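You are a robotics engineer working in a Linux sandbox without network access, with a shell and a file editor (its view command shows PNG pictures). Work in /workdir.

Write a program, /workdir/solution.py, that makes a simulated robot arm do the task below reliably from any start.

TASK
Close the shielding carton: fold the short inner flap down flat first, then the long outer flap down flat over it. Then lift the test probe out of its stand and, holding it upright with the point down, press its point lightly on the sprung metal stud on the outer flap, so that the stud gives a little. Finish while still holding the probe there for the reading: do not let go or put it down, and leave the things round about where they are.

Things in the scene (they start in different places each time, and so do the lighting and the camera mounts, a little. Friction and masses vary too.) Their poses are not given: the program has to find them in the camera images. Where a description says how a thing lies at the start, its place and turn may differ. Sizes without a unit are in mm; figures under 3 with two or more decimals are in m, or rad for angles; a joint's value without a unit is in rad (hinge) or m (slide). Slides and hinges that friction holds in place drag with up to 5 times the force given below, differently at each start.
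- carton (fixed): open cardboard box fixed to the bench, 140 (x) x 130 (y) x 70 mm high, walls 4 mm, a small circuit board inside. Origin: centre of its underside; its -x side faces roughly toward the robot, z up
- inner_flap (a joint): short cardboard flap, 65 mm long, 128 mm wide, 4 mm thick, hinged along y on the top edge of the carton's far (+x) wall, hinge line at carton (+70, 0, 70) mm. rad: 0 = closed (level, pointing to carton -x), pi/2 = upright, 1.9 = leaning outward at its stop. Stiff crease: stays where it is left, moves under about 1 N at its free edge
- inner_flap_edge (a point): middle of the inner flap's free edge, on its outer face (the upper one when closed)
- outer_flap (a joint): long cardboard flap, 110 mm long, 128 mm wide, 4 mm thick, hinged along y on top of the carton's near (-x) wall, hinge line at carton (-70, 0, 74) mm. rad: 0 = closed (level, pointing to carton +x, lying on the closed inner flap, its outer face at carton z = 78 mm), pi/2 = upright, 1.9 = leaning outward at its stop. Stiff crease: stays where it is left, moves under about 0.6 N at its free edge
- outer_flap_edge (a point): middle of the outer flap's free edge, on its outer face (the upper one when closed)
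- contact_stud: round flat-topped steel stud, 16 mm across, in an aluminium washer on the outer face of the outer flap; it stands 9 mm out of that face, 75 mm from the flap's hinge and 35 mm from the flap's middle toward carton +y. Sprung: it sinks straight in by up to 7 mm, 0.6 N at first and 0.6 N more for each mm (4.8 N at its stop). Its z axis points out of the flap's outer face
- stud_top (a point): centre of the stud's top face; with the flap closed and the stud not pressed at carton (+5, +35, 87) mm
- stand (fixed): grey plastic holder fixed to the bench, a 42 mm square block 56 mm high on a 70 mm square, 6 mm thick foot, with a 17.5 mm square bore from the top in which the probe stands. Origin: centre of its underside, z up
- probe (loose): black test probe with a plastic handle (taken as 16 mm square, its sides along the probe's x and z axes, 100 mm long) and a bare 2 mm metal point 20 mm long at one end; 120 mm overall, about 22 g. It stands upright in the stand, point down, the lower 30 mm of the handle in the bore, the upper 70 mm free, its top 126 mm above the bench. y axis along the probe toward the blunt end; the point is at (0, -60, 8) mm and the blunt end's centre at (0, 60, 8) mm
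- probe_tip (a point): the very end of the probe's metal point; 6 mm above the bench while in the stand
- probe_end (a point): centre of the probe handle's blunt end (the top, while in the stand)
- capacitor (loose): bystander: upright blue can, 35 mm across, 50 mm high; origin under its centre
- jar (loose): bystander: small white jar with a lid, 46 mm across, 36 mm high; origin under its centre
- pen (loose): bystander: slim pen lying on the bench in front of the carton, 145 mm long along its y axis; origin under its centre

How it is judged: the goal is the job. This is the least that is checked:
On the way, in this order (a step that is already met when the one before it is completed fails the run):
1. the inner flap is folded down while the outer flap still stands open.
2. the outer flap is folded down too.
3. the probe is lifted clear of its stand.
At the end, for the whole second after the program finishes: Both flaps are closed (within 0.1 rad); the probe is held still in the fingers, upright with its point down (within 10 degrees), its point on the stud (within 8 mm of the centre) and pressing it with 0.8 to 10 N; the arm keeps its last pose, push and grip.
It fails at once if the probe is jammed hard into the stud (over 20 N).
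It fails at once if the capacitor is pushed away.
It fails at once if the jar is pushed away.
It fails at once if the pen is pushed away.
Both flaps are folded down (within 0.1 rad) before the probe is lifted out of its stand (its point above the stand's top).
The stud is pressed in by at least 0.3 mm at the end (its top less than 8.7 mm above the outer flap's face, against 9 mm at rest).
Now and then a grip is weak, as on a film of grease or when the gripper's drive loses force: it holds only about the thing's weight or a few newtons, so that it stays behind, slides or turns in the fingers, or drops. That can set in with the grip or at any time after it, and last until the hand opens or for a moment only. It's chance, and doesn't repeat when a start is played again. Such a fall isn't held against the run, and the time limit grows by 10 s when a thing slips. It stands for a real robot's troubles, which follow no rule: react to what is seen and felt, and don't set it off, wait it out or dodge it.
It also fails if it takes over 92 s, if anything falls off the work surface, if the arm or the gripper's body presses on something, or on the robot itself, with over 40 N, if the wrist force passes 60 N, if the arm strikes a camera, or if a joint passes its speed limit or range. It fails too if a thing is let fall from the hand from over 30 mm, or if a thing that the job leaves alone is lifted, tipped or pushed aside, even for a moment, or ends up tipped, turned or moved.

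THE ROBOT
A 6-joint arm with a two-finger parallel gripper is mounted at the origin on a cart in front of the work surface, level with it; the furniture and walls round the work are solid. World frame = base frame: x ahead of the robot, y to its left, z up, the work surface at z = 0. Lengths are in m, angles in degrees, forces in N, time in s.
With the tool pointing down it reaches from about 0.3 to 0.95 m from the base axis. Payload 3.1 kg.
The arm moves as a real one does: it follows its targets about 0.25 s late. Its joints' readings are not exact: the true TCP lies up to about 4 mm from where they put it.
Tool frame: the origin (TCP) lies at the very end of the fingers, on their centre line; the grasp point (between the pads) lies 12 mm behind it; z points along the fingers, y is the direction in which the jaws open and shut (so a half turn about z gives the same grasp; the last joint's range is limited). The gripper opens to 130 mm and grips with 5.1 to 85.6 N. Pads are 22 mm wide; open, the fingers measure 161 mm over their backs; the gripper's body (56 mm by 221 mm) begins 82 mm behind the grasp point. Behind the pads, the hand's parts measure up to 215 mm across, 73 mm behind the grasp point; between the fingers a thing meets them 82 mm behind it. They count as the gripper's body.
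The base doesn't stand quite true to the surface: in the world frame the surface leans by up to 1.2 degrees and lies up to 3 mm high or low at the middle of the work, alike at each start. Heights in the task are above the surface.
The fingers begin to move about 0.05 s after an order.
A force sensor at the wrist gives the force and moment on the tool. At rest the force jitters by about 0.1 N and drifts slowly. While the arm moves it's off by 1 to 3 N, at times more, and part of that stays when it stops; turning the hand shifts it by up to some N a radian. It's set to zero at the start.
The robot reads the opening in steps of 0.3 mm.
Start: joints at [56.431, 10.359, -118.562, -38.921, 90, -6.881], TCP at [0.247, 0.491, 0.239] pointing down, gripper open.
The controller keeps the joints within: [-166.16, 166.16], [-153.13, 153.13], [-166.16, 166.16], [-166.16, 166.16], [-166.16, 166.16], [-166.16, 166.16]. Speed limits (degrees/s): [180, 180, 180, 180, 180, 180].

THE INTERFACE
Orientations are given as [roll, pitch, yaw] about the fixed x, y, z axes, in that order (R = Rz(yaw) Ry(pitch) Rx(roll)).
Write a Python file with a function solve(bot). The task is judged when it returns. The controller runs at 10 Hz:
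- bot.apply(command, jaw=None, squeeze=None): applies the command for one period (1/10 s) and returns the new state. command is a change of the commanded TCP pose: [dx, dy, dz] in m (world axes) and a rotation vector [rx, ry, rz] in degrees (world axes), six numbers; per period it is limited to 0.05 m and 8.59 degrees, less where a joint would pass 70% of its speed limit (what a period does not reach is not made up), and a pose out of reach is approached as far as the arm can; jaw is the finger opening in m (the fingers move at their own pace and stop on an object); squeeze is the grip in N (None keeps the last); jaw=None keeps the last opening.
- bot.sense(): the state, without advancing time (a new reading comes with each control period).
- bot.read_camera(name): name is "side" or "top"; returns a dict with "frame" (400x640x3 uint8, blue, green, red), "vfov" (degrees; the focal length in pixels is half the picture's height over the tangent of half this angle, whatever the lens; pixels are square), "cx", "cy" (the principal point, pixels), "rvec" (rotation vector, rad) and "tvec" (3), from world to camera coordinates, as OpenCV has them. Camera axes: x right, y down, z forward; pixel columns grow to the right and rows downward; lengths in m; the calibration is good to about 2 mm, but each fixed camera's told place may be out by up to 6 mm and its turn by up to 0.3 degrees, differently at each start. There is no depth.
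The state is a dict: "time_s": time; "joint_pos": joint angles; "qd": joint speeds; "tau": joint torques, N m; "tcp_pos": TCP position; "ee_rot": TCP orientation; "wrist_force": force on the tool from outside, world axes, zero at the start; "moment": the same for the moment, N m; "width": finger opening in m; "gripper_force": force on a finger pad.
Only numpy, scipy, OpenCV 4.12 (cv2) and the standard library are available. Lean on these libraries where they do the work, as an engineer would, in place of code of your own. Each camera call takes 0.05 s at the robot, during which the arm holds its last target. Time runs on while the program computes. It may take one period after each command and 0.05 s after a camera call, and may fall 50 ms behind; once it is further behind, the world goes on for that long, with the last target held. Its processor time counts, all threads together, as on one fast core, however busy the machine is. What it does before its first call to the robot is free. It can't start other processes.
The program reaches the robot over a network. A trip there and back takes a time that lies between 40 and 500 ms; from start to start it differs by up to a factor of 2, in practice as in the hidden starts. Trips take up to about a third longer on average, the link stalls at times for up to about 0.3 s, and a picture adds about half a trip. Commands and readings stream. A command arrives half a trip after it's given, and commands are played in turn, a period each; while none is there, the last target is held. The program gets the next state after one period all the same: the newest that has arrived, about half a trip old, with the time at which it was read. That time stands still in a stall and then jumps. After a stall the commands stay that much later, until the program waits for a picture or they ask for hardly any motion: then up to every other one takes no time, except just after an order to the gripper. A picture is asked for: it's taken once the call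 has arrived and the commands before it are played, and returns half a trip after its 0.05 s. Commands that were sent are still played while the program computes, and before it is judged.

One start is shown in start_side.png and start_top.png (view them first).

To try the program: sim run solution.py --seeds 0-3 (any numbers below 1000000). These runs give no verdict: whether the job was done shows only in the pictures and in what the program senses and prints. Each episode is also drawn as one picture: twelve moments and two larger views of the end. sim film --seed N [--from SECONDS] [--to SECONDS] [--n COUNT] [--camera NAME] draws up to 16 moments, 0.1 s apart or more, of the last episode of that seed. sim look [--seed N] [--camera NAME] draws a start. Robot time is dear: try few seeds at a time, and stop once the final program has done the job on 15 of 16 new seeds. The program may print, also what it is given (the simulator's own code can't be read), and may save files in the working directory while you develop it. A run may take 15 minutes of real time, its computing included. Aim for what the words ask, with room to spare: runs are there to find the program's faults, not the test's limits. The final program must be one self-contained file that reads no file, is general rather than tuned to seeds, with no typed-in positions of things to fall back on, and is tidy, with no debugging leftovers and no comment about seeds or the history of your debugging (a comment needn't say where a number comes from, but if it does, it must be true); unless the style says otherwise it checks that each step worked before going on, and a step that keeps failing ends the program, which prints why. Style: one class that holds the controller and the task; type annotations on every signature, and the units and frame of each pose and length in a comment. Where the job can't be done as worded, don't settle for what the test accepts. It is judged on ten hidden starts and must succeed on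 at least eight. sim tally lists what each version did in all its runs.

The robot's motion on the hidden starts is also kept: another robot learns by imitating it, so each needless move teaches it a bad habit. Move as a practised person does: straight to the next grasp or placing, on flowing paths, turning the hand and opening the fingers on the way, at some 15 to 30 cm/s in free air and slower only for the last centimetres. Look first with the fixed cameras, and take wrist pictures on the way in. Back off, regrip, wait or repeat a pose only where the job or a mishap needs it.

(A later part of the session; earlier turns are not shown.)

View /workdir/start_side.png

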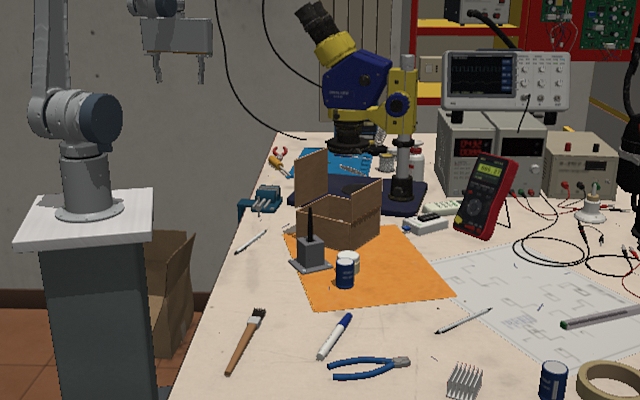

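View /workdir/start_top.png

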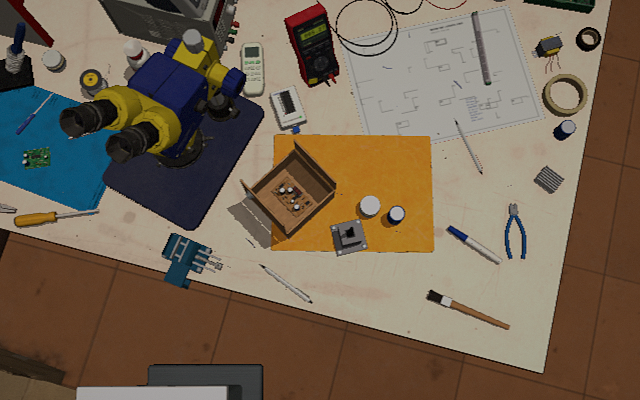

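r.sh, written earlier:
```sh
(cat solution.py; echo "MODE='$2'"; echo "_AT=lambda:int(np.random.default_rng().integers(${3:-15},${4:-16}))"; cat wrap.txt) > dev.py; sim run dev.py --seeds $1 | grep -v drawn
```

```bash
cd /workdir && sed -n 1,460p solution.py
```

```bash
cd /workdir && sed -n 460,900p solution.py
```

```bash
cd /workdir && cat v.py t11.py t9.py r.sh wrap.txt; ls -t log | head -20
```

```text
"""Close the carton's two flaps, then hold the test probe on the sprung stud.

Units: m, rad, N, s, and px in pictures, unless a comment says otherwise.
World frame: the arm's base frame, as its joint readings give it.
Sight frame: the world as the top camera's told pose gives it; it is a few mm
off the world frame, by an amount measured on the arm's own wrist.
Carton and stand frame: origin at the centre of the thing's underside, z up.
Tool frame: origin at the fingers' ends (TCP), z along them, y along the jaw axis.
A length added to a Pose, or a bare height in one, is in m along world z.
"""
from itertools import takewhile
from typing import Any, Callable, Iterator, Optional, Sequence

import cv2
import numpy as np
from scipy.interpolate import BSpline
from scipy.optimize import minimize
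from scipy.signal import find_peaks
from scipy.spatial.transform import Rotation

Array = np.ndarray
# Hand pose, world frame: TCP x, y, z (m); heading of the jaw axis, lean of the wrist
# toward that heading, and tilt about the jaw axis (rad).
Pose = np.ndarray
# A box: its 4x4 frame, and its low and high corners in that frame (m).
Box = tuple[Array, Array, Array]
# A picture: the square root of its colours ("image"), of their largest ("light") and smallest ("white"),
# the probe's own level of "light" ("black"), its edge "tensor", its 3x4 projection "P",
# and the camera centre "eye" (m, sight frame).
View = dict[str, Array]

PERIOD = 0.1                                        # s
FREE_SPEED = 0.28                                   # m/s
ACCELERATION = 0.6                                  # m/s^2
TURN_RADIUS = 0.2                                   # m of path that 1 rad of turning counts as
ANSWER_TIME = 0.8                                   # s until a command has shown in full in the readings
STIFFNESS = 5000.0                                  # N/m: the arm's, sideways
SAG = 0.0005                                        # m by which the arm comes to rest below its target
FORCE_LIMIT = 35.0                                  # N at the wrist
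TRIES = 4
LAST_TRY = 78.0                                     # s after which no fresh try is begun

START = np.array([0.247, 0.491, 0.239, np.radians(-26.688), 0.0, 0.0])  # the arm's start Pose
SWING_RADIUS = 0.35                                 # m from the base axis, inside the bench's instruments
SWING_HEIGHT = 0.23                                 # m, world z
# The bench's lean, measured by touch: world z = BENCH @ (x, y, 1), m.
BENCH = np.array([0.008, 0.0165, -0.0004])
CAP_HEIGHT, CAP_RADIUS = 0.284, 0.0275              # m: the wrist's round cap, on the tool axis behind the TCP
FINGER = 0.009                                      # m: half the thickness of the shut fingertips

# Flaps. hinge: m, carton frame; turn: heading of the closed flap in the carton frame, rad;
# length, and push (from the hinge to where the fingers bear): m; lean: of the hand, rad.
INNER = dict(name="inner", hinge=(0.070, 0.0, 0.070), turn=np.pi, length=0.065, push=0.047, lean=0.44)
OUTER = dict(name="outer", hinge=(-0.070, 0.0, 0.074), turn=0.0, length=0.110, push=0.086, lean=0.0)
CARD = 0.004                                        # m: thickness of the cardboard
CREASE_DRAG = 9.0                                   # N at the fingers, at most
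LID = 0.078                                         # m, carton z: the closed outer flap's face
PUSH_LINE = -0.030                                  # m, carton y: the fingers pass beside the stud
STUD_TOP = (0.005, 0.035, 0.087)                    # m, carton frame
SINK = 0.0027                                       # m that the stud is meant to give: about 2 N
PRESS_RANGE = (1.3, 6.5)                            # N on the stud

GRIP_HEIGHT = 0.075                                 # m, stand frame: TCP at the grip
TIP_HEIGHT = 0.006                                  # m, stand frame: the probe's point
POINT_LENGTH = 0.020                                # m of bare metal
BALANCE = 0.070                                     # m from the point to the handle's middle
GUARD = 0.045                                       # m from the point to the finger guard
PROBE_MARKS = np.arange(0.001, 0.120, 0.002)        # m from the point along the probe
GRASP_POINT = np.array([0.0, 0.0, -0.012])          # m, tool frame
HANDLE = 0.016                                      # m across
JAW_OPEN, JAW_NARROW = 0.055, 0.028                 # m
SQUEEZE = 20.0                                      # N
GUIDING_SQUEEZE = 6.0                               # N: lets the probe give way in the fingers if it jams in the bore
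HOVER = 0.040                                       # m from the point to the stud while carrying
FALL_RANGE = 0.35                                   # m round the carton in which a fallen probe is sought
FREE_SIDE = 0.125                                   # m, carton y: the hand stays on this side of the instruments

UP = np.array([0.0, 0.0, 1.0, 0.0, 0.0, 0.0])       # raises a Pose by 1 m
CORNERS = np.array([[i >> 2 & 1, i >> 1 & 1, i & 1] for i in range(8)])
EDGES = np.array([(a, a | bit) for a in range(8) for bit in (1, 2, 4) if not a & bit])


def frame(origin: Sequence[float], yaw: float = 0.0, rise: float = 0.0) -> Array:
    """4x4 frame at origin (m), turned by yaw about z, its x axis raised by rise (rad)."""
    cy, sy, cr, sr = np.cos(yaw), np.sin(yaw), np.cos(rise), np.sin(rise)
    return np.array([[cy * cr, -sy, -cy * sr, origin[0]], [sy * cr, cy, -sy * sr, origin[1]],
                     [sr, 0.0, cr, origin[2]], [0.0, 0.0, 0.0, 1.0]])


def on_bench(place: Sequence[float]) -> Array:
    """4x4 frame of a thing standing on the bench at place: x, y (m), yaw (rad)."""
    lean = frame((place[0], place[1], BENCH @ (place[0], place[1], 1.0)))
    lean[:3, :3] = cv2.Rodrigues(np.array([BENCH[1], -BENCH[0], 0.0]))[0]
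    return lean @ frame((0.0, 0.0, 0.0), place[2])


def transform(matrix: Array, points: Any) -> Array:
    """Points (m) given in a 4x4 frame, in that frame's parent."""
    return np.asarray(points) @ matrix[:3, :3].T + matrix[:3, 3]


def orientation(pose: Pose) -> Rotation:
    """The tool's orientation in the world frame."""
    return Rotation.from_euler("ZXY", [pose[3] + np.pi / 2, np.pi + pose[4], pose[5]])


def nearest(angle: float, wanted: float, step: float) -> float:
    """The angle, give or take whole steps, that is nearest to the wanted one (rad)."""
    return angle + step * round((wanted - angle) / step)


def box(matrix: Array, low: Sequence[float], high: Sequence[float]) -> Box:
    """A box from its corners in mm, in the given 4x4 frame."""
    return matrix, np.array(low) / 1000, np.array(high) / 1000


def carton_model(state: Sequence[float]) -> list[Box]:
    """Four walls and two flaps. state: x, y (m, sight frame), yaw, inner and outer flap angle (rad)."""
    base = on_bench(state)
    walls = [box(base, (-70, y, 0), (70, y + 4, 70)) for y in (-65, 61)]
    walls += [box(base, (x, -65, 0), (x + 4, 65, 70)) for x in (-70, 66)]
    return walls + [box(base @ frame(flap["hinge"], flap["turn"], angle), (0, -64, 0), (1000 * flap["length"], 64, 4))
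                    for flap, angle in zip((INNER, OUTER), state[3:5])]


def stand_model(place: Sequence[float]) -> list[Box]:
    """Foot and block. place: x, y (m, sight frame), yaw (rad)."""
    base = on_bench(place)
    return [box(base, (-35, -35, 0), (35, 35, 6)), box(base, (-21, -21, 6), (21, 21, 56))]


def solids(carton: Array, stand: Array) -> list[Box]:
    """The closed carton, its stud and the stand, in the sight frame."""
    base = on_bench(carton)
    return [box(base, (-70, -65, 0), (70, 65, 77)), box(base, (-3, 27, 78), (13, 43, 87))] + stand_model(stand)


def project(view: View, points: Array) -> Array:
    """Pixels of points given in m, sight frame."""
    image = points @ view["P"][:, :3].T + view["P"][:, 3]
    return image[..., :2] / image[..., 2:]


def on_level(view: View, pixel: Sequence[float], height: float) -> Array:
    """The point (m, sight frame) seen at a pixel, at a height (m) above the bench."""
    level = np.array([[1, 0, 0], [0, 1, 0], BENCH + (0, 0, height), [0, 0, 1]])
    point = level @ np.linalg.solve(view["P"] @ level, [*pixel, 1.0])
    return point[:3] / point[3]


def sample(image: Array, pixels: Array) -> Array:
    """The image's values at a table of pixels."""
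    return cv2.remap(image, pixels.astype(np.float32), None, cv2.INTER_LINEAR)


def shifted(view: View, shift: Sequence[float]) -> View:
    """The view with its projection moved by shift (px)."""
    return {**view, "P": np.array([[1, 0, shift[0]], [0, 1, shift[1]], [0, 0, 1]]) @ view["P"]}


def corners(boxes: list[Box]) -> Array:
    """The boxes' corners (m, sight frame), eight to a box."""
    return np.vstack([transform(matrix, low + CORNERS * (high - low)) for matrix, low, high in boxes])


def in_sight(view: View, points: Array, boxes: list[Box]) -> Array:
    """Which of the points (m, sight frame) no box hides from the camera."""
    seen = np.ones(points.shape[:-1], bool)
    for matrix, low, high in boxes:
        origin = (points - matrix[:3, 3]) @ matrix[:3, :3]
        ray = (view["eye"] - points) @ matrix[:3, :3] + 1e-12
        near, far = (low + 2e-4 - origin) / ray, (high - 2e-4 - origin) / ray
        seen &= np.minimum(near, far).max(axis=-1).clip(0) >= np.maximum(near, far).min(axis=-1)
    return seen


def distance(points: Array, boxes: list[Box]) -> Array:
    """Each point's distance (m) from the nearest box, both in the sight frame; 0 inside a box."""
    local = [(points - matrix[:3, 3]) @ matrix[:3, :3] for matrix, _, _ in boxes]
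    return np.min([np.linalg.norm(p - p.clip(low, high), axis=-1) for p, (_, low, high) in zip(local, boxes)], axis=0)


def visible_edges(view: View, boxes: list[Box], spacing: float = 0.004) -> tuple[Array, Array]:
    """Samples, spacing (m) apart, of the long edges in sight: corner pairs, and shares of the way between them."""
    points = corners(boxes)
    pairs = np.vstack([EDGES + 8 * i for i in range(len(boxes))])
    lengths = np.linalg.norm(points[pairs[:, 0]] - points[pairs[:, 1]], axis=1)
    counts = np.where(lengths > 3 * spacing, lengths / spacing, 0).astype(int)
    pairs = np.repeat(pairs, counts, axis=0)
    shares = np.concatenate([(np.arange(n) + 0.5) / n for n in counts if n])[:, None]
    samples = points[pairs[:, 0]] * (1 - shares) + points[pairs[:, 1]] * shares
    seen = in_sight(view, samples, boxes)
    return pairs[seen], shares[seen]


def edge_support(view: View, pixels: Array, tangents: Array) -> float:
    """How well (0 to 1) the picture shows edges along the tangents at the pixels."""
    xx, xy, yy = cv2.remap(view["tensor"], pixels[None].astype(np.float32), None, cv2.INTER_CUBIC)[0].T
    tx, ty = (tangents / (np.linalg.norm(tangents, axis=1, keepdims=True) + 1e-9)).T
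    strength = np.sqrt(np.maximum((xx - yy) * (ty * ty - tx * tx) - 4 * xy * tx * ty, 0))
    return float(np.mean(strength / (strength + 1.5)))


def model_support(view: View, boxes: list[Box], edges: Optional[tuple[Array, Array]] = None) -> float:
    """How well (0 to 1) the picture shows the boxes' edges."""
    pairs, shares = edges or visible_edges(view, boxes)
    ends = project(view, corners(boxes))[pairs]
    tangents = ends[:, 1] - ends[:, 0]
    return edge_support(view, ends[:, 0] + shares * tangents, tangents)


def climb(score: Callable[[Array], float], start: Sequence[float], steps: Sequence[float]) -> tuple[Array, float]:
    """The score's peak near start, and its height; steps are the first trial steps."""
    size = len(start)
    options = dict(initial_simplex=np.vstack([np.zeros(size), np.eye(size)]), xatol=0.03, fatol=1e-3, maxfev=350)
    best = minimize(lambda u: -score(start + u * steps), np.zeros(size), method="Nelder-Mead", options=options)
    return start + best.x * steps, -best.fun


def rectangles(view: View, size: tuple[float, float], height: float, yaws: Array) -> list[Array]:
    """Likely places (x, y in m, sight frame; yaw), best first, of a level rectangle of size at height (m)."""
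    cell, cells = 0.002, 340
    middle = on_level(view, np.array(view["image"].shape[1::-1]) / 2, 0.0)
    grid = np.array([[cell, 0, -cell * cells / 2], [0, cell, -cell * cells / 2], [0, 0, height], [0, 0, 1]])
    a, b = (round(side / 2 / cell) for side in size)
    found = []
    for yaw in yaws:
        plane = on_bench([*middle[:2], yaw]) @ grid
        flat = cv2.warpPerspective(view["image"], view["P"] @ plane, (cells, cells),
                                   flags=cv2.INTER_LINEAR | cv2.WARP_INVERSE_MAP)
        ex, ey = (cv2.transform(np.abs(cv2.Sobel(flat, -1, dx, 1 - dx, ksize=1)), np.ones((1, 3))) for dx in (1, 0))
        ex, ey = cv2.blur(ex / (ex + 2), (3, 2 * b + 1)), cv2.blur(ey / (ey + 2), (2 * a + 1, 3))
        _, score, _, at = cv2.minMaxLoc(np.roll(ex, a, 1) * np.roll(ex, -a, 1) * np.roll(ey, b, 0) * np.roll(ey, -b, 0))
        found.append((score, *(plane @ [*at, 1])[:2], yaw))
    return [np.array(entry[1:]) for entry in sorted(found, reverse=True)]


def fit_model(model: Callable[[Array], list[Box]], state: Array, top: View, side: View) -> tuple[Array, Array, float]:
    """Refined state of a model, the side view's small shift (px) that goes with it, and their support (0 to 1)."""
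    top_edges, side_edges = visible_edges(top, model(state)), visible_edges(side, model(state))

    def support(trial: Array) -> float:
        boxes = model(trial[2:])
        both = model_support(top, boxes, top_edges) + model_support(shifted(side, trial[:2]), boxes, side_edges)
        return both / 2 - 0.008 * trial[:2] @ trial[:2]

    best, score = climb(support, np.r_[0.0, 0.0, state], [0.7, 0.7, 0.002, 0.002] + [0.03] * (len(state) - 2))
    return best[2:], best[:2], score


def find_stand(top: View, side: View) -> tuple[Array, Array, float]:
    """The stand's place (see stand_model), the shift (px) that makes the side view agree, and their support."""
    def likeness(place: Array) -> float:
        """Its edges, and the dark probe in the middle of its top."""
        points = transform(on_bench(place), [(0, 0, 0.065), (0.015, 0, 0.056), (-0.015, 0, 0.056),
                                             (0, 0.015, 0.056), (0, -0.015, 0.056)])
        light = sample(top["light"], project(top, points)[None])[0]
        return model_support(top, stand_model(place)) + 0.2 * np.tanh(np.median(light[1:]) - light[0])

    place = max(rectangles(top, (0.070, 0.070), 0.006, np.radians(np.arange(0, 90, 5))), key=likeness)
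    boxes = stand_model(place) + [box(on_bench(place), (-4, -4, 56), (4, 4, 100))]
    edges = visible_edges(side, boxes)
    shift = max(((u, v) for u in range(-11, 12) for v in range(-9, 10)),
                key=lambda trial: model_support(shifted(side, trial), boxes, edges))
    place, extra, score = fit_model(stand_model, place, top, shifted(side, shift))
    return place, shift + extra, score


def find_carton(top: View, side: View) -> tuple[Array, Array, float]:
    """The carton's state (see carton_model), the side view's further shift (px), and their support."""
    def support(state: Sequence[float], parts: slice) -> float:
        return sum(model_support(view, carton_model(state)[parts]) for view in (top, side))

    # From above, a flap's edge or a wall's foot can pass for the rim, so places round the likeliest rim are tried.
    rim = rectangles(top, (0.136, 0.126), 0.070, np.radians(np.arange(-84, 22, 3)))[0]
    rows = [[rim + transform(frame((0, 0, 0), rim[2]), (x, y, 0)) for y in (-0.006, -0.003, 0.0, 0.003, 0.006)]
            for x in np.arange(-0.036, 0.037, 0.002)]
    table = np.array([[support([*place, 0.0, 0.0], slice(4)) for place in row] for row in rows])
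    places, scores = np.array(rows)[np.arange(len(rows)), table.argmax(axis=1)], table.max(axis=1)
    peaks = find_peaks(np.r_[0.0, scores, 0.0], distance=3)[0] - 1
    fits = []
    for place in places[peaks[np.argsort(-scores[peaks])[:3]]]:
        angles = [max(np.arange(1.2, 1.95, 0.04), key=lambda angle: support([*place, angle, angle], slice(flap, flap + 1)))
                  for flap in (4, 5)]
        fits.append(fit_model(carton_model, np.r_[place, angles], top, side))
    return max(fits, key=lambda fit: fit[2])


def find_disc(view: View, centre: Array, radius: float, reach: float) -> tuple[Array, float]:
    """Offset (x, y in m) of a level disc seen within reach of centre (m, sight frame), and its support."""
    turns = np.linspace(0, 2 * np.pi, 72, endpoint=False)
    rim = centre + radius * np.c_[np.cos(turns), np.sin(turns), 0 * turns]
    tangents = project(view, np.roll(rim, 1, axis=0)) - project(view, np.roll(rim, -1, axis=0))

    def support(offset: Sequence[float]) -> float:
        return edge_support(view, project(view, rim + [*offset, 0.0]), tangents)

    trials = np.arange(-reach, reach, 0.0015)
    return climb(support, np.array(max(((x, y) for x in trials for y in trials), key=support)), [0.001, 0.001])


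def probe_evidence(view: View, tips: Array, axes: Array) -> Array:
    """Evidence (above 0: for) at each of PROBE_MARKS for probes with the given points (m, sight frame) and unit axes.

    The handle shows as a line darker than both its sides, the metal point as a thin, whiter one.
    """
    pixels = project(view, tips[:, None] + PROBE_MARKS[:, None] * axes[:, None])
    normal = (pixels[:, -1:] - pixels[:, :1])[..., ::-1] * [1, -1]
    normal /= np.linalg.norm(normal, axis=2, keepdims=True)

    def across(image: Array, gap: float) -> tuple[Array, Array, Array]:
        left, middle, right = (sample(image, pixels + k * gap * normal) for k in (-1, 0, 1))
        return middle, np.minimum(left, right), np.maximum(left, right)

    middle, beside, _ = across(view["light"], 4.5)
    contrast = (beside - view["black"]).clip(0.01)
    dark = (np.clip((beside - middle) / np.maximum(contrast, 1.5), 0, 1) - 0.45) * np.tanh(contrast / 1.5 + 0.3)
    middle, _, beside = across(view["white"], 2.0)
    bright = 0.4 * np.tanh((middle - beside).clip(0) / 2.5) - 0.05
    return np.where(PROBE_MARKS > POINT_LENGTH, dark, bright - 0.5 * dark.clip(0))


def stands_out(image: Array) -> Array:
    """By how much each pixel is brighter than its wider surroundings."""
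    return image - cv2.medianBlur(np.uint8(image * 15), 31) / np.float32(15)


def silhouette(view: View, boxes: list[Box]) -> Array:
    """Mask of the pixels that the boxes' convex hull covers."""
    hull = cv2.convexHull(np.int32(project(view, corners(boxes)).round()))
    return cv2.fillConvexPoly(np.zeros(view["light"].shape, np.uint8), hull, 1) > 0


def resting_probes(top: View, middle: Array, along: Array, boxes: list[Box]) -> tuple[Array, Array]:
    """Points (m, sight frame) and unit axes of the probes that the bench and the boxes could bear
    and that would be seen from the top about the pixel middle, in the picture's direction along."""
    turn, shift = (grid.reshape(-1, 1) for grid in np.meshgrid(
        np.radians(np.arange(0, 360, 4)), np.arange(-0.021, 0.022, 0.003)))
    tips, axes = [], []
    for height in np.arange(HANDLE / 2, LID + 0.02, 0.003):
        centre = on_level(top, middle, height)
        level = on_level(top, middle + along, height) - centre
        upward = np.cross(np.cross(level, top["eye"] - centre), level)
        axes.append(np.cos(turn) * level / np.linalg.norm(level) + np.sin(turn) * upward / np.linalg.norm(upward))
        tips.append(centre + (shift - BALANCE) * axes[-1])
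    tips, axes = np.vstack(tips), np.vstack(axes)
    marks = np.linspace(0.0, 0.120, 19)
    points = tips[:, None] + marks[:, None] * axes[:, None]
    gaps = np.minimum(distance(points, boxes), points[..., 2] - points[..., :2] @ BENCH[:2] - BENCH[2])
    gaps -= np.where(marks > POINT_LENGTH, HANDLE / 2, 0.0)
    borne = np.maximum(gaps[:, marks < BALANCE].min(axis=1), gaps[:, marks > BALANCE].min(axis=1)) < 0.004
    keep = borne & (gaps.min(axis=1) > -0.005) & (distance(points[:, 1], boxes[:1]) > 0) & (np.abs(axes[:, 2]) < 0.93)
    return tips[keep], axes[keep]


def fallen_support(top: View, side: View, tips: Array, axes: Array, boxes: list[Box]) -> Array:
    """How well both pictures show probes with the given points (m, sight frame) and unit axes."""
    marks = tips[:, None] + PROBE_MARKS[:, None] * axes[:, None]
    scores = probe_evidence(top, tips, axes).sum(axis=1)
    scores += np.sum(probe_evidence(side, tips, axes) * in_sight(side, marks, boxes), axis=1)
    # The finger guard, a dark bump on both sides of the handle, tells the two ends apart.
    flanks = tips[:, None] + (GUARD + np.array([-0.006, 0.0, 0.006]))[:, None] * axes[:, None]
    normals = np.cross(axes, (0, 0, 1))
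    normals /= np.linalg.norm(normals, axis=1, keepdims=True)
    for aside in (-0.006, 0.006):
        light = sample(top["light"], project(top, flanks + aside * normals[:, None]))
        scores += 0.6 * (light[:, ::2].min(axis=1) - light[:, 1]).clip(-3, 3)
    return scores


def find_fallen_probe(top: View, side: View, before: View, carton: Array, stand: Array) -> Optional[tuple[Array, Array]]:
    """The fallen probe's point (m, sight frame) and unit axis, if it is seen; before is the first top picture."""
    boxes = solids(carton, stand)
    lid = silhouette(top, [box(on_bench(carton), (-66, -61, 78), (66, 61, 78))])
    thin = cv2.morphologyEx(top["light"], cv2.MORPH_BLACKHAT, np.ones((11, 11))) > 1.5
    dark = np.uint8(thin & (top["light"] < top["black"] + 2.2) & (lid | (top["light"] < before["light"] - 1.0)))
    count, patches = cv2.connectedComponents(cv2.dilate(dark, np.ones((4, 4))))
    best, found = 18.0, None
    for patch in range(1, count):
        pixels = cv2.findNonZero(dark * (patches == patch))
        along, middle = cv2.fitLine(pixels, cv2.DIST_HUBER, 0, 0.01, 0.01).reshape(2, 2)
        if len(pixels) < 40 or np.linalg.norm(on_level(top, middle, 0.0)[:2] - carton[:2]) > FALL_RANGE:
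            continue
        tips, axes = resting_probes(top, middle, along, boxes)
        if len(tips):
            scores = fallen_support(top, side, tips, axes, boxes) + 3.0 * (np.abs(axes[:, 2]) < 0.03)
            if scores.max() > best:
                best, found = scores.max(), (tips[scores.argmax()], axes[scores.argmax()])
    if found is None:
        return None

    def nudged(change: Array) -> tuple[Array, Array]:
        """change: x, y (m) and yaw about the probe's middle (rad)."""
        axis = Rotation.from_euler("z", change[2]).apply(found[1])
        return found[0] + BALANCE * (found[1] - axis) + (*change[:2], 0.0), axis

    change, _ = climb(lambda trial: fallen_support(top, side, *np.array(nudged(trial))[:, None], boxes)[0],
                      np.zeros(3), [0.0015, 0.0015, 0.03])
    return nudged(change)


def trajectory(poses: Array, speeds: Array) -> Array:
    """Poses, one a period, on a smooth curve from rest to rest that rounds the corners of the given poses."""
    degree = min(2, len(poses) - 1)
    knots = np.r_[[0.0] * degree, np.linspace(0, 1, len(poses) - degree + 1), [1.0] * degree]
    curve = BSpline(knots, np.c_[poses, speeds], degree)(np.linspace(0, 1, 40 * len(poses)))
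    moves = np.diff(curve[:, :6], axis=0) * np.repeat([1.0, TURN_RADIUS], 3)
    lengths = np.linalg.norm(moves, axis=1) + 1e-9
    bends = np.linalg.norm(np.diff(moves / lengths[:, None], axis=0), axis=1) / lengths[1:] + 1e-9
    squared = np.r_[0.0, np.minimum(curve[1:-1, 6] ** 2, ACCELERATION / bends), 0.0]
    gain = 2 * ACCELERATION * np.r_[0.0, lengths.cumsum()]
    speed = np.sqrt(np.minimum(np.minimum.accumulate(squared - gain) + gain,
                               np.minimum.accumulate((squared + gain)[::-1])[::-1] - gain).clip(0))
    times = np.r_[0.0, np.cumsum(2 * lengths / (speed[1:] + speed[:-1] + 1e-9))]
    ticks = np.linspace(0, times[-1], int(np.ceil(times[-1] / PERIOD)) + 1)[1:]
    return np.column_stack([np.interp(ticks, times, column) for column in curve[:, :6].T])


class ProbeTask:
    """The arm's controller and the task's steps. A step that keeps failing raises RuntimeError."""

    def __init__(self, bot: Any) -> None:
        self.bot = bot
        self.state: dict[str, Any] = bot.sense()
        self.history = [self.state]
        self.target: Pose = START.copy()
        self.squeeze = SQUEEZE              # N
        self.side_shift = np.zeros(2)       # px: puts the side camera in the sight frame
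        self.sight_error = np.zeros(3)      # m: sight frame position minus world frame position
        self.carton = np.zeros(5)           # see carton_model
        self.stand = np.zeros(3)            # see stand_model
        self.point = np.zeros(3)            # m, tool frame: the held probe's point
        self.slant = 0.0                    # rad: the hand's tilt at which the held probe is upright
        self.home = np.zeros(4)             # the point in the stand (m, world frame) and the grip's heading there (rad)
        self.askew = False                  # the probe was last seen out of true in the fingers
        self.first_top: View = {}           # the top picture at the start
        self.black = dict(top=0.0, side=0.0)  # see View

    # Control

    def command(self, pose: Pose, jaw: Optional[float] = None) -> None:
        """Send one period's command; jaw is an opening (m)."""
        turn = (orientation(pose) * orientation(self.target).inv()).as_rotvec(degrees=True)
        self.state = self.bot.apply([*(pose[:3] - self.target[:3]), *turn], jaw=jaw, squeeze=self.squeeze)
        self.target = np.array(pose)
        self.history.append(self.state)

    def move(self, path: Sequence[tuple[Pose, float]], jaw: Optional[float] = None, jaw_after: int = 0,
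             stop: Optional[Callable[[], bool]] = None) -> bool:
        """Flow along (pose, speed in m/s) pairs, ordering jaw (m) after some periods; False if stop() cut it short."""
        poses = np.array([self.target] + [pose for pose, _ in path])
        speeds = np.array([path[0][1]] + [speed for _, speed in path])
        for tick, pose in enumerate(trajectory(poses, speeds)):
            self.command(pose, jaw if tick == jaw_after else None)
            if np.linalg.norm(self.state["wrist_force"]) > FORCE_LIMIT:
                self.yield_to_contact()
                raise RuntimeError("the hand ran into something")
            if stop and stop():
                return False
        return True
```

```text
        return True

    def wait(self, seconds: float, until: Optional[Callable[[], bool]] = None) -> bool:
        """Hold the target for a time; True as soon as until() is met."""
        end = self.state["time_s"] + seconds - PERIOD / 2
        while not (until and until()):
            if self.state["time_s"] >= end:
                return False
            self.command(self.target)
        return True

    def settle(self) -> None:
        """Let the arm catch up with its target."""
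        self.wait(1.5, lambda: np.linalg.norm(self.state["tcp_pos"] - self.target[:3]) < 0.005)

    def at_rest(self) -> bool:
        """The TCP has hardly moved over the last three periods."""
        earlier = self.history[-4]
        elapsed = self.state["time_s"] - earlier["time_s"]
        return np.linalg.norm(self.state["tcp_pos"] - earlier["tcp_pos"]) < 0.005 * elapsed

    def attempts(self) -> Iterator[int]:
        """Count the tries at a long step, for as long as there is time for one."""
        return takewhile(lambda _: self.state["time_s"] < LAST_TRY, range(TRIES + 1))

    def yield_to_contact(self) -> None:
        """Draw the target back to where the arm is."""
        while np.linalg.norm(gap := self.state["tcp_pos"] - self.target[:3]) > 0.04:
            self.command(self.target + np.r_[0.04 * gap / np.linalg.norm(gap), 0, 0, 0])
        self.command(np.r_[self.state["tcp_pos"], self.target[3:]])

    def raised(self, height: float) -> Pose:
        """The target pose, higher by height (m)."""
        return self.target + height * UP

    def lift_force(self, since: int, low: float, high: float) -> float:
        """Median upward force (N) in the readings from index since on with the TCP between two world heights (m)."""
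        readings = self.history[since:]
        forces = [reading["wrist_force"][2] for reading in readings if low < reading["tcp_pos"][2] < high]
        return float(np.median(forces)) if forces else np.inf

    # Sight

    def look(self, name: str) -> View:
        """Take a picture."""
        shot = self.bot.read_camera(name)
        self.state = self.bot.sense()
        focal = len(shot["frame"]) / 2 / np.tan(np.radians(shot["vfov"]) / 2)
        lens = np.array([[focal, 0, shot["cx"]], [0, focal, shot["cy"]], [0, 0, 1]])
        rotation = Rotation.from_rotvec(shot["rvec"]).as_matrix()
        image = np.sqrt(shot["frame"].astype(np.float32) + 4)
        gx, gy = cv2.Scharr(image, -1, 1, 0) / 32, cv2.Scharr(image, -1, 0, 1) / 32
        tensor = cv2.merge([cv2.transform(part, np.ones((1, 3))) for part in (gx * gx, gx * gy, gy * gy)])
        view = dict(image=image, light=np.maximum.reduce(cv2.split(image)), white=np.minimum.reduce(cv2.split(image)),
                    black=self.black[name], tensor=tensor,
                    P=lens @ np.c_[rotation, shot["tvec"]], eye=-rotation.T @ shot["tvec"])
        return shifted(view, self.side_shift) if name == "side" else view

    def world(self, place: Array) -> Array:
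        """4x4 frame, in the world frame, of a thing seen at place (x, y in m, sight frame; yaw)."""
        return on_bench(place[:3] - self.sight_error)

    def survey(self) -> None:
        """Find the carton, its flaps and the stand."""
        for _ in range(TRIES):
            top, side = self.look("top"), self.look("side")
            self.stand, shift, stand_support = find_stand(top, side)
            self.carton, extra, carton_support = find_carton(top, shifted(side, shift))
            side = shifted(side, shift + extra)
            if min(carton_support, stand_support) > 0.36:
                print(f"carton at {self.carton[:3].round(3)}, stand at {self.stand.round(3)}")
                self.side_shift, self.first_top = shift + extra, top
                handle = [box(on_bench(self.stand), (-3, -3, 60), (3, 3, 90))]
                for name, view in (("top", top), ("side", side)):
                    self.black[name] = np.percentile(view["light"][silhouette(view, handle)], 35)
                return
        raise RuntimeError("the carton or the stand was not found in the pictures")

    def calibrate(self) -> None:
        """Measure the top camera's error on the wrist's cap, with the hand upright and at rest."""
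        for _ in range(TRIES):
            top = self.look("top")
            axis = Rotation.from_euler("xyz", self.state["ee_rot"], degrees=True).apply([0, 0, 1])
            offset, support = find_disc(top, self.state["tcp_pos"] - CAP_HEIGHT * axis, CAP_RADIUS, 0.018)
            if support > 0.35:
                # The share of the error that is a turn of the camera grows on the way down to the bench.
                self.sight_error = np.r_[1.12 * offset, 0.0]
                return
        raise RuntimeError("the wrist was not found in the top picture")

    # Flaps

    def fold(self, flap: dict[str, Any], angle: float, way_in: list[tuple[Pose, float]]) -> None:
        """Reach over a flap that stands at angle (rad), push it round its hinge with shut fingers and seat it."""
        hinge = self.world(self.carton) @ frame(np.add(flap["hinge"], (0, PUSH_LINE, 0)), flap["turn"])

        def at(inward: float, up: float) -> Pose:
            """inward, up: m from the hinge."""
            return np.r_[transform(hinge, (inward, 0, up)), self.carton[2], flap["lean"], 0]

        def pushing(turn: float) -> Pose:
            """The fingertips on the flap's outer face, with the flap at turn (rad)."""
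            out = CARD + FINGER * abs(np.sin(turn - flap["lean"]))
            return at(*transform(frame((0, 0, 0), rise=turn), (flap["push"], 0, out))[::2])

        # The free edge and the stroke's start: m from the hinge, inward and up.
        edge = flap["length"] * np.array([np.cos(angle), np.sin(angle)])
        behind = min(edge[0], flap["push"] * np.cos(angle)) - 0.036
        closed = pushing(0.0)
        path = way_in + [(at(behind - 0.006, edge[1] + 0.040), FREE_SPEED),
                         (at(behind, flap["push"] * np.sin(angle) + 0.002), 0.16)]
        path += [(pushing(turn), 0.12) for turn in np.linspace(min(angle, 1.6) - 0.1, 0.25, 5)]
        path += [(closed + 0.005 * UP, 0.04), (closed - 0.0008 * UP, 0.02)]
        since = len(self.history)
        self.move(path, jaw=0.0)

        def seated() -> bool:
            """The flap bears on its stop: near the closed height, the force outgrows the crease's drag."""
            drag = min(self.lift_force(since, closed[2] + 0.003, closed[2] + 0.025), CREASE_DRAG)
            return self.state["tcp_pos"][2] < closed[2] + 0.003 and self.state["wrist_force"][2] > drag + 3.0

        for _ in range(TRIES + 1):
            self.wait(ANSWER_TIME, seated)
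            self.wait(ANSWER_TIME, lambda: seated() or self.at_rest())
            if seated():
                print(f"{flap['name']} flap closed")
                return
            if self.state["wrist_force"][2] > 2 * CREASE_DRAG:
                break
            # A stiff crease bends the wrist aside, so the target goes down by what is still missing.
            self.command(self.raised(-np.clip(self.state["tcp_pos"][2] - closed[2] + 0.0015, 0.001, 0.005)))
        self.yield_to_contact()
        raise RuntimeError(f"the {flap['name']} flap was not felt to close")

    def close_carton(self) -> None:
        """Swing round to the carton and fold both flaps."""
        base, heading = self.world(self.carton), self.carton[2]
        # Way points: m, carton frame. The hand passes over the outer flap in both directions.
        over = transform(base, (-0.070, PUSH_LINE, SWING_HEIGHT))
        bearings = np.linspace(np.arctan2(START[1], START[0]), np.arctan2(over[1], over[0]), 5)[2:4]
        swing = [np.r_[SWING_RADIUS * np.cos(bearing), SWING_RADIUS * np.sin(bearing), SWING_HEIGHT, heading, 0, 0]
                 for bearing in bearings]
        self.fold(INNER, self.carton[3], [(pose, FREE_SPEED) for pose in swing + [np.r_[over, heading, 0.2, 0]]])
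        rise = [np.r_[transform(base, (0.025, PUSH_LINE, 0.140)), heading, INNER["lean"], 0],
                np.r_[transform(base, (-0.010, PUSH_LINE, 0.220)), heading, 0.2, 0]]
        self.fold(OUTER, self.carton[4], [(pose, FREE_SPEED) for pose in rise])

    # Probe

    def holding(self) -> bool:
        """The fingers are shut on something as thick as the handle."""
        return 0.7 * HANDLE < self.state["width"] < 1.5 * HANDLE

    def firm(self) -> bool:
        """The fingers hold the handle squarely, with the force that was ordered."""
        return abs(self.state["width"] - HANDLE) < 0.002 and self.state["gripper_force"] > 0.7 * SQUEEZE

    def upright(self, point: Array, heading: float) -> Pose:
        """The pose that holds the probe upright with its point at point (m, world frame); heading in rad."""
        pose = np.r_[0, 0, 0, heading, 0, self.slant]
        return pose + np.r_[point - orientation(pose).apply(self.point), 0, 0, 0]

    def grip(self) -> bool:
        """Shut the fingers on the probe and centre the hand on it by feel; True if the grip is firm."""
        self.squeeze = SQUEEZE
        self.wait(0.4)
        self.command(self.target, jaw=0.0)
        free = np.median([reading["wrist_force"] for reading in self.history[-3:]], axis=0)
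        self.wait(1.5, lambda: self.state["gripper_force"] > 1.0 or self.state["width"] < HANDLE / 2)
        self.wait(PERIOD)
        across = np.array([np.cos(self.target[3]), np.sin(self.target[3]), 0.0])
        for _ in range(TRIES):
            push = (self.state["wrist_force"] - free) @ across
            if abs(push) > 2.5:
                self.command(self.target + np.r_[across * (push / STIFFNESS + 0.0004 * np.sign(push)), 0, 0, 0])
            if abs(push) < 12.0:
                break
            self.wait(ANSWER_TIME)
        return self.firm()

    def release(self, jaw: float) -> None:
        """Open the fingers to jaw (m) where the hand is."""
        self.command(self.target, jaw=jaw)
        self.wait(1.5, lambda: self.state["width"] > jaw - 0.003)

    def inspect(self, doubt: float) -> tuple[float, float]:
        """See how far the probe has slid out (m) and turned (rad) in the fingers, and allow for it from now on.

        A turn is believed only if it gains more evidence than doubt. Both are NaN if the probe is not seen.
        """
        self.settle()
        side = self.look("side")
        hand = Rotation.from_euler("xyz", self.state["ee_rot"], degrees=True)
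        # Trials, tool frame: slide along the probe (m), turn about the jaw axis (rad), error along that axis (m).
        slides, turns, asides = (grid.reshape(-1, 1) for grid in np.meshgrid(
            np.arange(-0.036, 0.047, 0.002), np.radians(np.arange(-39, 40, 3)), np.linspace(-0.003, 0.003, 5)))
        axes = Rotation.from_euler("y", turns - self.slant).apply([0, 0, -1])
        points = GRASP_POINT + Rotation.from_euler("y", turns).apply(self.point - GRASP_POINT) - slides * axes
        tips = self.state["tcp_pos"] + self.sight_error + hand.apply(points + asides * [0, 1, 0])
        below_fingers = PROBE_MARKS < np.sum((GRASP_POINT - points) * axes, axis=1, keepdims=True) - 0.018
        scores = np.sum(probe_evidence(side, tips, hand.apply(axes)) * below_fingers, axis=1)
        best = np.argmax(scores - np.where(turns == 0, 0.0, doubt + 5.0 * np.abs(turns))[:, 0])
        if scores[best] < 2.0:
            return np.nan, np.nan
        slide, turn = slides[best, 0], turns[best, 0]
        print(f"probe in the fingers: slid {1000 * slide:+.0f} mm, turned {np.degrees(turn):+.0f} deg")
        if turn == 0 and abs(slide) < 0.005:
            return 0.0, 0.0
        self.point, self.slant = points[best], self.slant - turn
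        return slide, turn

    def press(self, touch: Pose, depth: float) -> bool:
        """Lower the hand by depth (m) past the pose in which the point touches the stud, then adjust by feel.

        True once the stud's spring pushes back lightly and the grip is still firm.
        """
        since = len(self.history) - 1
        if not self.move([(touch + 0.016 * UP, 0.08), (touch + 0.005 * UP, 0.02), (touch + (SAG - depth) * UP, 0.012)],
                         stop=lambda: not self.firm()):
            return False
        self.settle()
        free = self.lift_force(since, touch[2] + 0.004, np.inf)
        for _ in range(TRIES):
            if self.wait(ANSWER_TIME + 0.1, lambda: not self.firm()):
                return False
            force = np.mean([reading["wrist_force"][2] for reading in self.history[-4:]]) - free
            print(f"{force:.1f} N on the stud, {1000 * (touch[2] - self.state['tcp_pos'][2]):.1f} mm down")
            if PRESS_RANGE[0] < force < PRESS_RANGE[1]:
                return True
            step = -0.0018 if force <= PRESS_RANGE[0] else 0.0025
            if self.target[2] + step < touch[2] - 0.006:
                break
            self.move([(self.raised(step), 0.012)])
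        return False

    def press_heading(self) -> float:
        """The heading (rad) at the stud that lays the hand's long body alongside the instruments behind the carton."""
        return np.arctan2(self.carton[1], self.carton[0]) - 0.24

    def take_from_stand(self, heading: float) -> bool:
        """Grip the probe in its stand, as near to heading (rad) as its sides allow; True if the grip is firm."""
        seat = transform(self.world(self.stand), (0, 0, GRIP_HEIGHT))
        grasp = np.r_[seat, nearest(self.stand[2], heading, np.pi / 2), 0, 0]
        if np.linalg.norm(self.target[:3] - seat) > 0.03:
            rise = self.raised(max(0.0, seat[2] + 0.080 - self.target[2]))
            self.move([(rise, FREE_SPEED), (grasp + 0.095 * UP, FREE_SPEED), (grasp + 0.045 * UP, 0.15), (grasp, 0.08)],
                      jaw=JAW_OPEN, jaw_after=4)
        else:
            self.move([(np.r_[self.home[:2], grasp[2:]], 0.15)])
        firm = self.grip()
        self.home = np.r_[self.target[:2], seat[2] - GRIP_HEIGHT + TIP_HEIGHT, grasp[3]]
        self.point, self.slant = np.array([0.0, 0.0, self.state["tcp_pos"][2] - self.home[2]]), 0.0
        return firm

    def carry(self, hover: Pose, by_way_of: list[Pose]) -> bool:
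        """Lift the probe straight up and bring it to the hover pose; False if the grip weakens on the way."""
        path = [(self.raised(0.025), 0.05), (self.raised(0.06), 0.15)]
        path += [(pose, 0.2) for pose in by_way_of] or [(self.raised(0.135), FREE_SPEED)]
        return self.move(path + [(hover, FREE_SPEED)], stop=lambda: not self.firm())

    def probe_stud(self, heading: float, by_way_of: list[Pose]) -> bool:
        """Carry the gripped probe to the stud and press it; heading in rad."""
        stud = transform(self.world(self.carton), STUD_TOP)
        if not self.carry(self.upright(stud, heading) + HOVER * UP, by_way_of):
            return False
        slide, turn = self.inspect(doubt=4.0)
        # A probe that sits high in the fingers was not seated when it was taken, and may be askew.
        self.askew = not (slide > -0.012 and turn == 0)
        if self.askew or not self.firm():
            return False
        known_length = slide == 0 and self.slant == 0
        return self.press(self.upright(stud, heading), SINK if known_length else 0.0)

    # Mishaps

    def put_back(self) -> None:
        """Stand the probe in its bore again, if it is still in the fingers."""
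        path = []
        if np.linalg.norm(self.target[:2] - self.home[:2]) > 0.01:
            self.move([(self.raised(max(0.001, self.home[2] + 0.18 - self.target[2])), 0.12)])
            self.inspect(doubt=2.0)
            path = [(self.upright(self.home[:3], self.home[3]) + height * UP, 0.18) for height in (0.125, 0.115)]
        seat = self.upright(self.home[:3], self.home[3])
        seat[2] = max(seat[2], self.home[2] + 0.060)    # the fingers stay above the stand
        path += [(seat + height * UP, speed) for height, speed in ((0.070, 0.10), (0.036, 0.04))
                 if seat[2] + height < self.target[2]]
        if path and not self.move(path, stop=lambda: not self.holding()):
            return
        self.squeeze = GUIDING_SQUEEZE
        self.move([(seat + 0.001 * UP, 0.03)])
        self.wait(0.4)

    def in_stand(self) -> bool:
        """Raise the empty hand and see whether the probe is in its stand."""
        self.move([(self.raised(max(0.001, self.home[2] + 0.19 - self.target[2])), 0.2)], jaw=JAW_OPEN)
        self.settle()
        side, base = self.look("side"), on_bench(self.stand)
        # Trial probes (m, sight frame), leaning a little either way in the bore.
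        axes = np.array([[x, 0.0, 1.0] for x in np.arange(-0.1, 0.11, 0.02)])
        tips = transform(base, (0, 0, 0.040)) - (0.040 - TIP_HEIGHT) * axes
        return probe_evidence(side, tips, axes)[:, PROBE_MARKS > 0.056].mean(axis=1).max() > 0.1

    def free_grasp(self, top: View, tip: Array, axis: Array) -> Array:
        """Where along a lying probe (point in m, sight frame; unit axis) the fingers have room, in m, sight frame."""
        clutter = np.minimum(*(np.maximum(np.abs(stands_out(view["light"])), np.abs(stands_out(view["white"])))
                               for view in (top, self.first_top))) > 1.5
        normal = np.cross(axis, (0, 0, 1)) / np.hypot(*axis[:2])
        level = np.cross((0, 0, 1), normal)
        # Offsets from the grip (m, sight frame) of the ground that the open fingers and the hand's body cover.
        fingers = np.array([a * level + side * b * normal for a in np.linspace(-0.013, 0.013, 8)
                            for b in np.linspace(0.012, 0.029, 6) for side in (-1, 1)])
        body = np.array([a * level + b * normal for a in (-0.028, 0.028) for b in (-0.11, 0.11)])
        for along in sorted(np.arange(0.035, 0.111, 0.005), key=lambda length: abs(length - BALANCE)):
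            spot = tip + along * axis
            beneath = project(top, (spot + fingers) * (1, 1, 0))
            if (distance(spot + fingers, solids(self.carton, self.stand)).min() > 0.005
                    and (spot[2] > 0.058 or sample(np.float32(clutter), beneath[None]).mean() < 0.08)
                    and transform(np.linalg.inv(on_bench(self.carton)), spot + body)[:, 1].max() < FREE_SIDE):
                return spot
        raise RuntimeError("the probe fell where the fingers have no room to take it")

    def pick_up(self) -> bool:
        """Draw the hand out of the top camera's way, find the fallen probe and grip it from above."""
        bearing = np.arctan2(self.carton[1], self.carton[0]) + 0.25
        aside = np.r_[SWING_RADIUS * np.cos(bearing), SWING_RADIUS * np.sin(bearing), SWING_HEIGHT,
                      nearest(bearing - np.pi / 2, self.target[3], np.pi), 0, 0]
        self.move([(self.raised(max(0.001, 0.18 - self.target[2])), 0.2), (aside, FREE_SPEED)], jaw=JAW_NARROW)
        for _ in range(TRIES):
            self.wait(0.4)
            top = self.look("top")
            if found := find_fallen_probe(top, self.look("side"), self.first_top, self.carton, self.stand):
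                break
        else:
            raise RuntimeError("the probe fell and is not seen near the carton")
        tip, axis = found
        if axis[2] < -0.45:
            raise RuntimeError("the probe fell with its point up, where the hand cannot take it")
        spot = self.free_grasp(top, tip, axis) - self.sight_error
        print(f"the probe lies at {spot.round(3)}, sloping {np.degrees(np.arcsin(axis[2])):.0f} deg")
        heading = nearest(np.arctan2(axis[1], axis[0]) - np.pi / 2, bearing - np.pi / 2, np.pi)
        beyond = 0.004 - 0.005 * abs(axis[2])       # m that the fingertips reach below the probe's axis
        grasp = np.r_[spot - (0, 0, beyond), heading, 0, 0]
        self.move([(np.r_[grasp[:2], 0.19, grasp[3:]], FREE_SPEED), (np.r_[grasp[:2], 0.14, grasp[3:]], 0.15),
                   (grasp + 0.020 * UP, 0.06), (grasp, 0.03)])
        self.point = orientation(grasp).inv().apply(tip - self.sight_error - grasp[:3]) * (1, 0, 1)
        self.slant = -np.sign(self.point[0]) * np.arccos(axis[2])
        return self.grip()

    def regrip_on_lid(self) -> bool:
        """Lay the probe on the carton and take it at a slant at which the arm can hold it upright; True if firmly."""
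        side, base = np.sign(self.slant), self.world(self.carton)
        heading = self.carton[2] - np.pi * (side > 0)
        # Places: m, carton frame. The probe is laid along y on the outer flap, between its hinge and the stud.
        tip = transform(base, (-0.038, 0.060, LID + HANDLE / 2))
        laid = np.r_[0, 0, 0, heading, 0, self.slant - side * np.pi / 2]
        laid[:3] = tip - orientation(laid).apply(self.point) + (0, 0, 0.0015)
        path = [(laid + 0.015 * UP, 0.06), (laid, 0.03)]
        if np.linalg.norm(laid - self.target) > 0.01:
            over = np.r_[transform(base, (-0.038, -0.100, 0.165)), (self.target[3:] + laid[3:]) / 2]
            path = [(self.raised(0.03), 0.08), (self.raised(max(0.04, 0.17 - self.target[2])), 0.2),
                    (over, 0.2), (laid + 0.07 * UP, 0.2)] + path
            if not self.move(path, stop=lambda: not self.holding()):
                return False
            self.wait(0.4)
        self.release(JAW_NARROW)
        grasp = np.r_[transform(base, (-0.038, -0.020, LID + 0.010)), heading, 0, -side * np.pi / 4]
        if abs(grasp[5] - laid[5]) > 0.1:
            self.move([((laid + grasp) / 2 + 0.015 * UP, 0.15), (grasp, 0.06)])
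        else:
            self.move([(grasp, 0.03)])
        self.point, self.slant = orientation(grasp).inv().apply(tip - grasp[:3]) * (1, 0, 1), side * np.pi / 4
        return self.grip()

    # The job

    def from_stand(self) -> bool:
        """Probe the stud, starting with the probe in its stand; False once it has fallen elsewhere."""
        heading = self.press_heading()
        for _ in self.attempts():
            # Shutting on the other two sides straightens a probe that is askew.
            quarter_turn = np.pi / 2 * np.sign(heading - self.home[3])
            if self.take_from_stand(self.home[3] + quarter_turn if self.askew else heading):
                if self.probe_stud(heading, []):
                    return True
                if self.holding():
                    self.put_back()
            if self.holding():
                print("the grip did not hold: taking the probe afresh")
                self.release(JAW_OPEN)
            elif not self.in_stand():
                return False
        raise RuntimeError("the probe kept slipping")

    def from_fall(self) -> None:
        """Probe the stud, starting with the probe lying where it fell."""
        for attempt in self.attempts():
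            if (attempt == 0 or not self.holding()) and not self.pick_up():
                self.release(JAW_NARROW)
            elif self.regrip_on_lid():
                heading = self.press_heading() - np.pi * (self.slant < 0)
                # The hand swings the probe upright beside the carton (m, carton frame), away from the instruments.
                beside = transform(self.world(self.carton), (-0.020, -0.130, 0.200))
                if self.probe_stud(heading, [np.r_[beside, self.carton[2] - np.pi / 2, 0, 0]]):
                    return
        raise RuntimeError("the fallen probe could not be held on the stud")

    def run(self) -> None:
        """Do the whole job."""
        self.survey()
        self.close_carton()
        self.calibrate()
        if not self.from_stand():
            print("the probe has fallen")
            self.from_fall()
        print("done: the probe is held on the stud")


def solve(bot: Any) -> None:
    """Entry point."""
    cv2.setNumThreads(1)
    try:
        ProbeTask(bot).run()
    except RuntimeError as error:
        print(f"stopped: {error}")
```

```text
import sys,pickle
from off import *
def load(k):
    L,pics,v=pickle.load(open(f'log/r_{k}.pkl','rb'));return L,pics,v
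def task(pics,v,i):
    n,d,s,_=pics[i];t=ProbeTask(F({'s':s,n:d}));vars(t).update(v);t.state=s;t.black=dict(top=0,side=0)
    for j in(0,1):
        t.bot=F({'s':s,pics[j][0]:pics[j][1]});w=t.look(pics[j][0]);t.black[pics[j][0]]=np.percentile(w['light'][silhouette(w,[box(on_bench(t.stand),(-3,-3,60),(3,3,90))])],35)
        if j==0: t.first_top=w
    t.bot=F({'s':s,n:d});return t,t.look(n)
def dump(k,a,b):
    L,pics,v=load(k);p=START[:3].copy();np.set_printoptions(precision=1,suppress=True)
    for i,(c,j,s) in enumerate(L):
        p=p+c[:3]
        if a<=s['time_s']<=b: print('%.2f'%s['time_s'],p*1e3,s['tcp_pos']*1e3,s['wrist_force'],'%.1f %.1f'%(s['width']*1e3,s['gripper_force']),j if j is not None else '',*[q[0] for q in pics if q[3]==i+1])
def crop(view,d,X,h=45,sc=5):
    u=project(view,X).round().astype(int)
    return cv2.resize(d['frame'][u[1]-h:u[1]+h,u[0]-h:u[0]+h],None,fx=sc,fy=sc,interpolation=cv2.INTER_CUBIC)
if __name__=='__main__':
    R=[]
    for k in sys.argv[1:]:
        L,pics,v=load(k);r=[]
        for i in(3,4,-2,-1):
            t,view=task(pics,v,i);S=transform(on_bench(t.carton),STUD_TOP)
            r.append(crop(view,pics[i][1],S+[0,0,.05]))
            if i==-1: print(k,'stud',find_disc(view,S,.008,.006),find_disc(view,S-[0,0,.007],.012,.006))
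        R.append(np.hstack(r))
    cv2.imwrite('pics/z.png',cv2.convertScaleAbs(np.vstack(R),alpha=1.4))
from v import *
np.set_printoptions(precision=3,suppress=True)
R=[]
for k in '4817_4103 5147_3971 5426_3748 4945_4283 5846_3761 5426_3747 4955_4285 5079_3922 5383_4166 5459_4247'.split():
    L,pics,v=load(k);i,j=(4,3) if k in('5383_4166','5459_4247') else(-1,-2)
    u=ProbeTask(F({'s':pics[0][2],'top':pics[0][1],'side':pics[1][1]}));u.survey();v.update(carton=u.carton,stand=u.stand,side_shift=u.side_shift)
    t,w=task(pics,v,i);sd=task(pics,v,j)[1];t.before={'top':task(pics,v,0)[1]};t0=time.time()
    f=find_fallen_probe(w,sd,t.before['top'],t.carton,t.stand);print(k,f,round(time.time()-t0,2))
    if f:
        try: print('  ',np.linalg.norm(t.free_grasp(w,*f)-f[0]))
        except RuntimeError as e: print(e)
        r=[]
        for V,n in((w,i),(sd,j)):
            c=f[0]+.06*f[1];im=crop(V,pics[n][1],c,40,5);u0=project(V,c).round()
            for P,col in((f[0],(0,0,255)),(f[0]+.12*f[1],(0,255,0))): cv2.drawMarker(im,tuple(((project(V,P)-u0+40.5)*5).astype(int).tolist()),col,0,16,2)
            r.append(im)
        R.append(np.vstack(r))
cv2.imwrite('pics/z.png',cv2.resize(np.hstack(R),None,fx=.65,fy=.65,interpolation=cv2.INTER_AREA))
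from v import *
R=[]
for k in sys.argv[1:]:
    L,pics,v=load(k);r=[]
    for i in(-1,-2):
        t,w=task(pics,v,i);X=np.r_[(t.carton[:2]+t.stand[:2])/2,.04]
        r.append(crop(w,pics[i][1],X,80,3))
    R.append(np.hstack(r))
cv2.imwrite('pics/z.png',cv2.convertScaleAbs(np.vstack([np.hstack(R[i:i+2]) for i in range(0,len(R),2)]),alpha=1.2))
(cat solution.py; echo "MODE='$2'"; echo "_AT=lambda:int(np.random.default_rng().integers(${3:-15},${4:-16}))"; cat wrap.txt) > dev.py; sim run dev.py --seeds $1 | grep -v drawn

import pickle as _pk
_solve=solve
class _B:
    def __init__(s,b): s.b=b;s.L=[];s.pics=[];s.t=None;s.at=99;s.on=False
    def sense(s): return dict(s.b.sense(),gripper_force=4.) if MODE=='weak' and s.on and len(s.L)-s.t>s.at else s.b.sense()
    def apply(s,c,jaw=None,squeeze=None):
        if MODE and s.t is None and s.L and abs(s.L[-1][2]['width']-.016)<.002 and s.L[-1][2]['gripper_force']>15: s.t=len(s.L);s.on=True;s.at=_AT()
        k=len(s.L)-s.t if s.t else -1
        if MODE=='drop' and k==s.at: jaw=.03;print('EMULATED DROP',k)
        if MODE=='drop' and k==s.at+3: jaw=0.
        if MODE=='slide' and k==s.at: jaw=.0175;print('EMULATED SLIDE',k)
        if MODE=='slide' and k==s.at+1: jaw=0.
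        if s.t and jaw: s.on=False
        st=s.b.apply(c,jaw=jaw,squeeze=squeeze)
        if MODE=='weak' and k>=s.at and s.on: st=dict(st,gripper_force=4.)
        s.last=st;s.L.append((np.array(c),jaw,st));return st
    def read_camera(s,n):
        d=s.b.read_camera(n);s.pics.append((n,d,s.b.sense(),len(s.L)));return d
def solve(bot):
    b=_B(bot);cv2.setNumThreads(1);t=ProbeTask(b)
    if MODE=='askew':
        o=t.inspect;c=[]
        def f(doubt):
            r=o(doubt);c.append(1);return (0.,.2) if len(c)==1 else r
        t.inspect=f
    try: t.run()
    except RuntimeError as e: print('stopped:',e)
    finally:
        n=len(b.L);st=b.sense()
        for c in('side','top'): b.read_camera(c)
        k='%04d_%04d'%(round(t.carton[0]*1e4),round(-t.stand[1]*1e4));print('log',k,'t=%.1f'%st['time_s'])
        _pk.dump((b.L,b.pics,{a:v for a,v in vars(t).items() if a not in('bot','first_top','history')}),open('/workdir/log/r_%s.pkl'%k,'wb'))
r_5143_3996.pkl
r_5283_4564.pkl
r_5201_3549.pkl
r_5615_4429.pkl
r_5042_5043.pkl
r_5219_4806.pkl
r_5068_4872.pkl
r_4892_5118.pkl
r_5219_4776.pkl
r_5604_4409.pkl
r_5466_3866.pkl
r_5271_4352.pkl
r_5108_4446.pkl
r_5077_3923.pkl
r_5701_4322.pkl
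r_5189_4166.pkl
r_5459_4247.pkl
r_5079_3922.pkl
r_5383_4166.pkl
r_5147_3972.pkl
```

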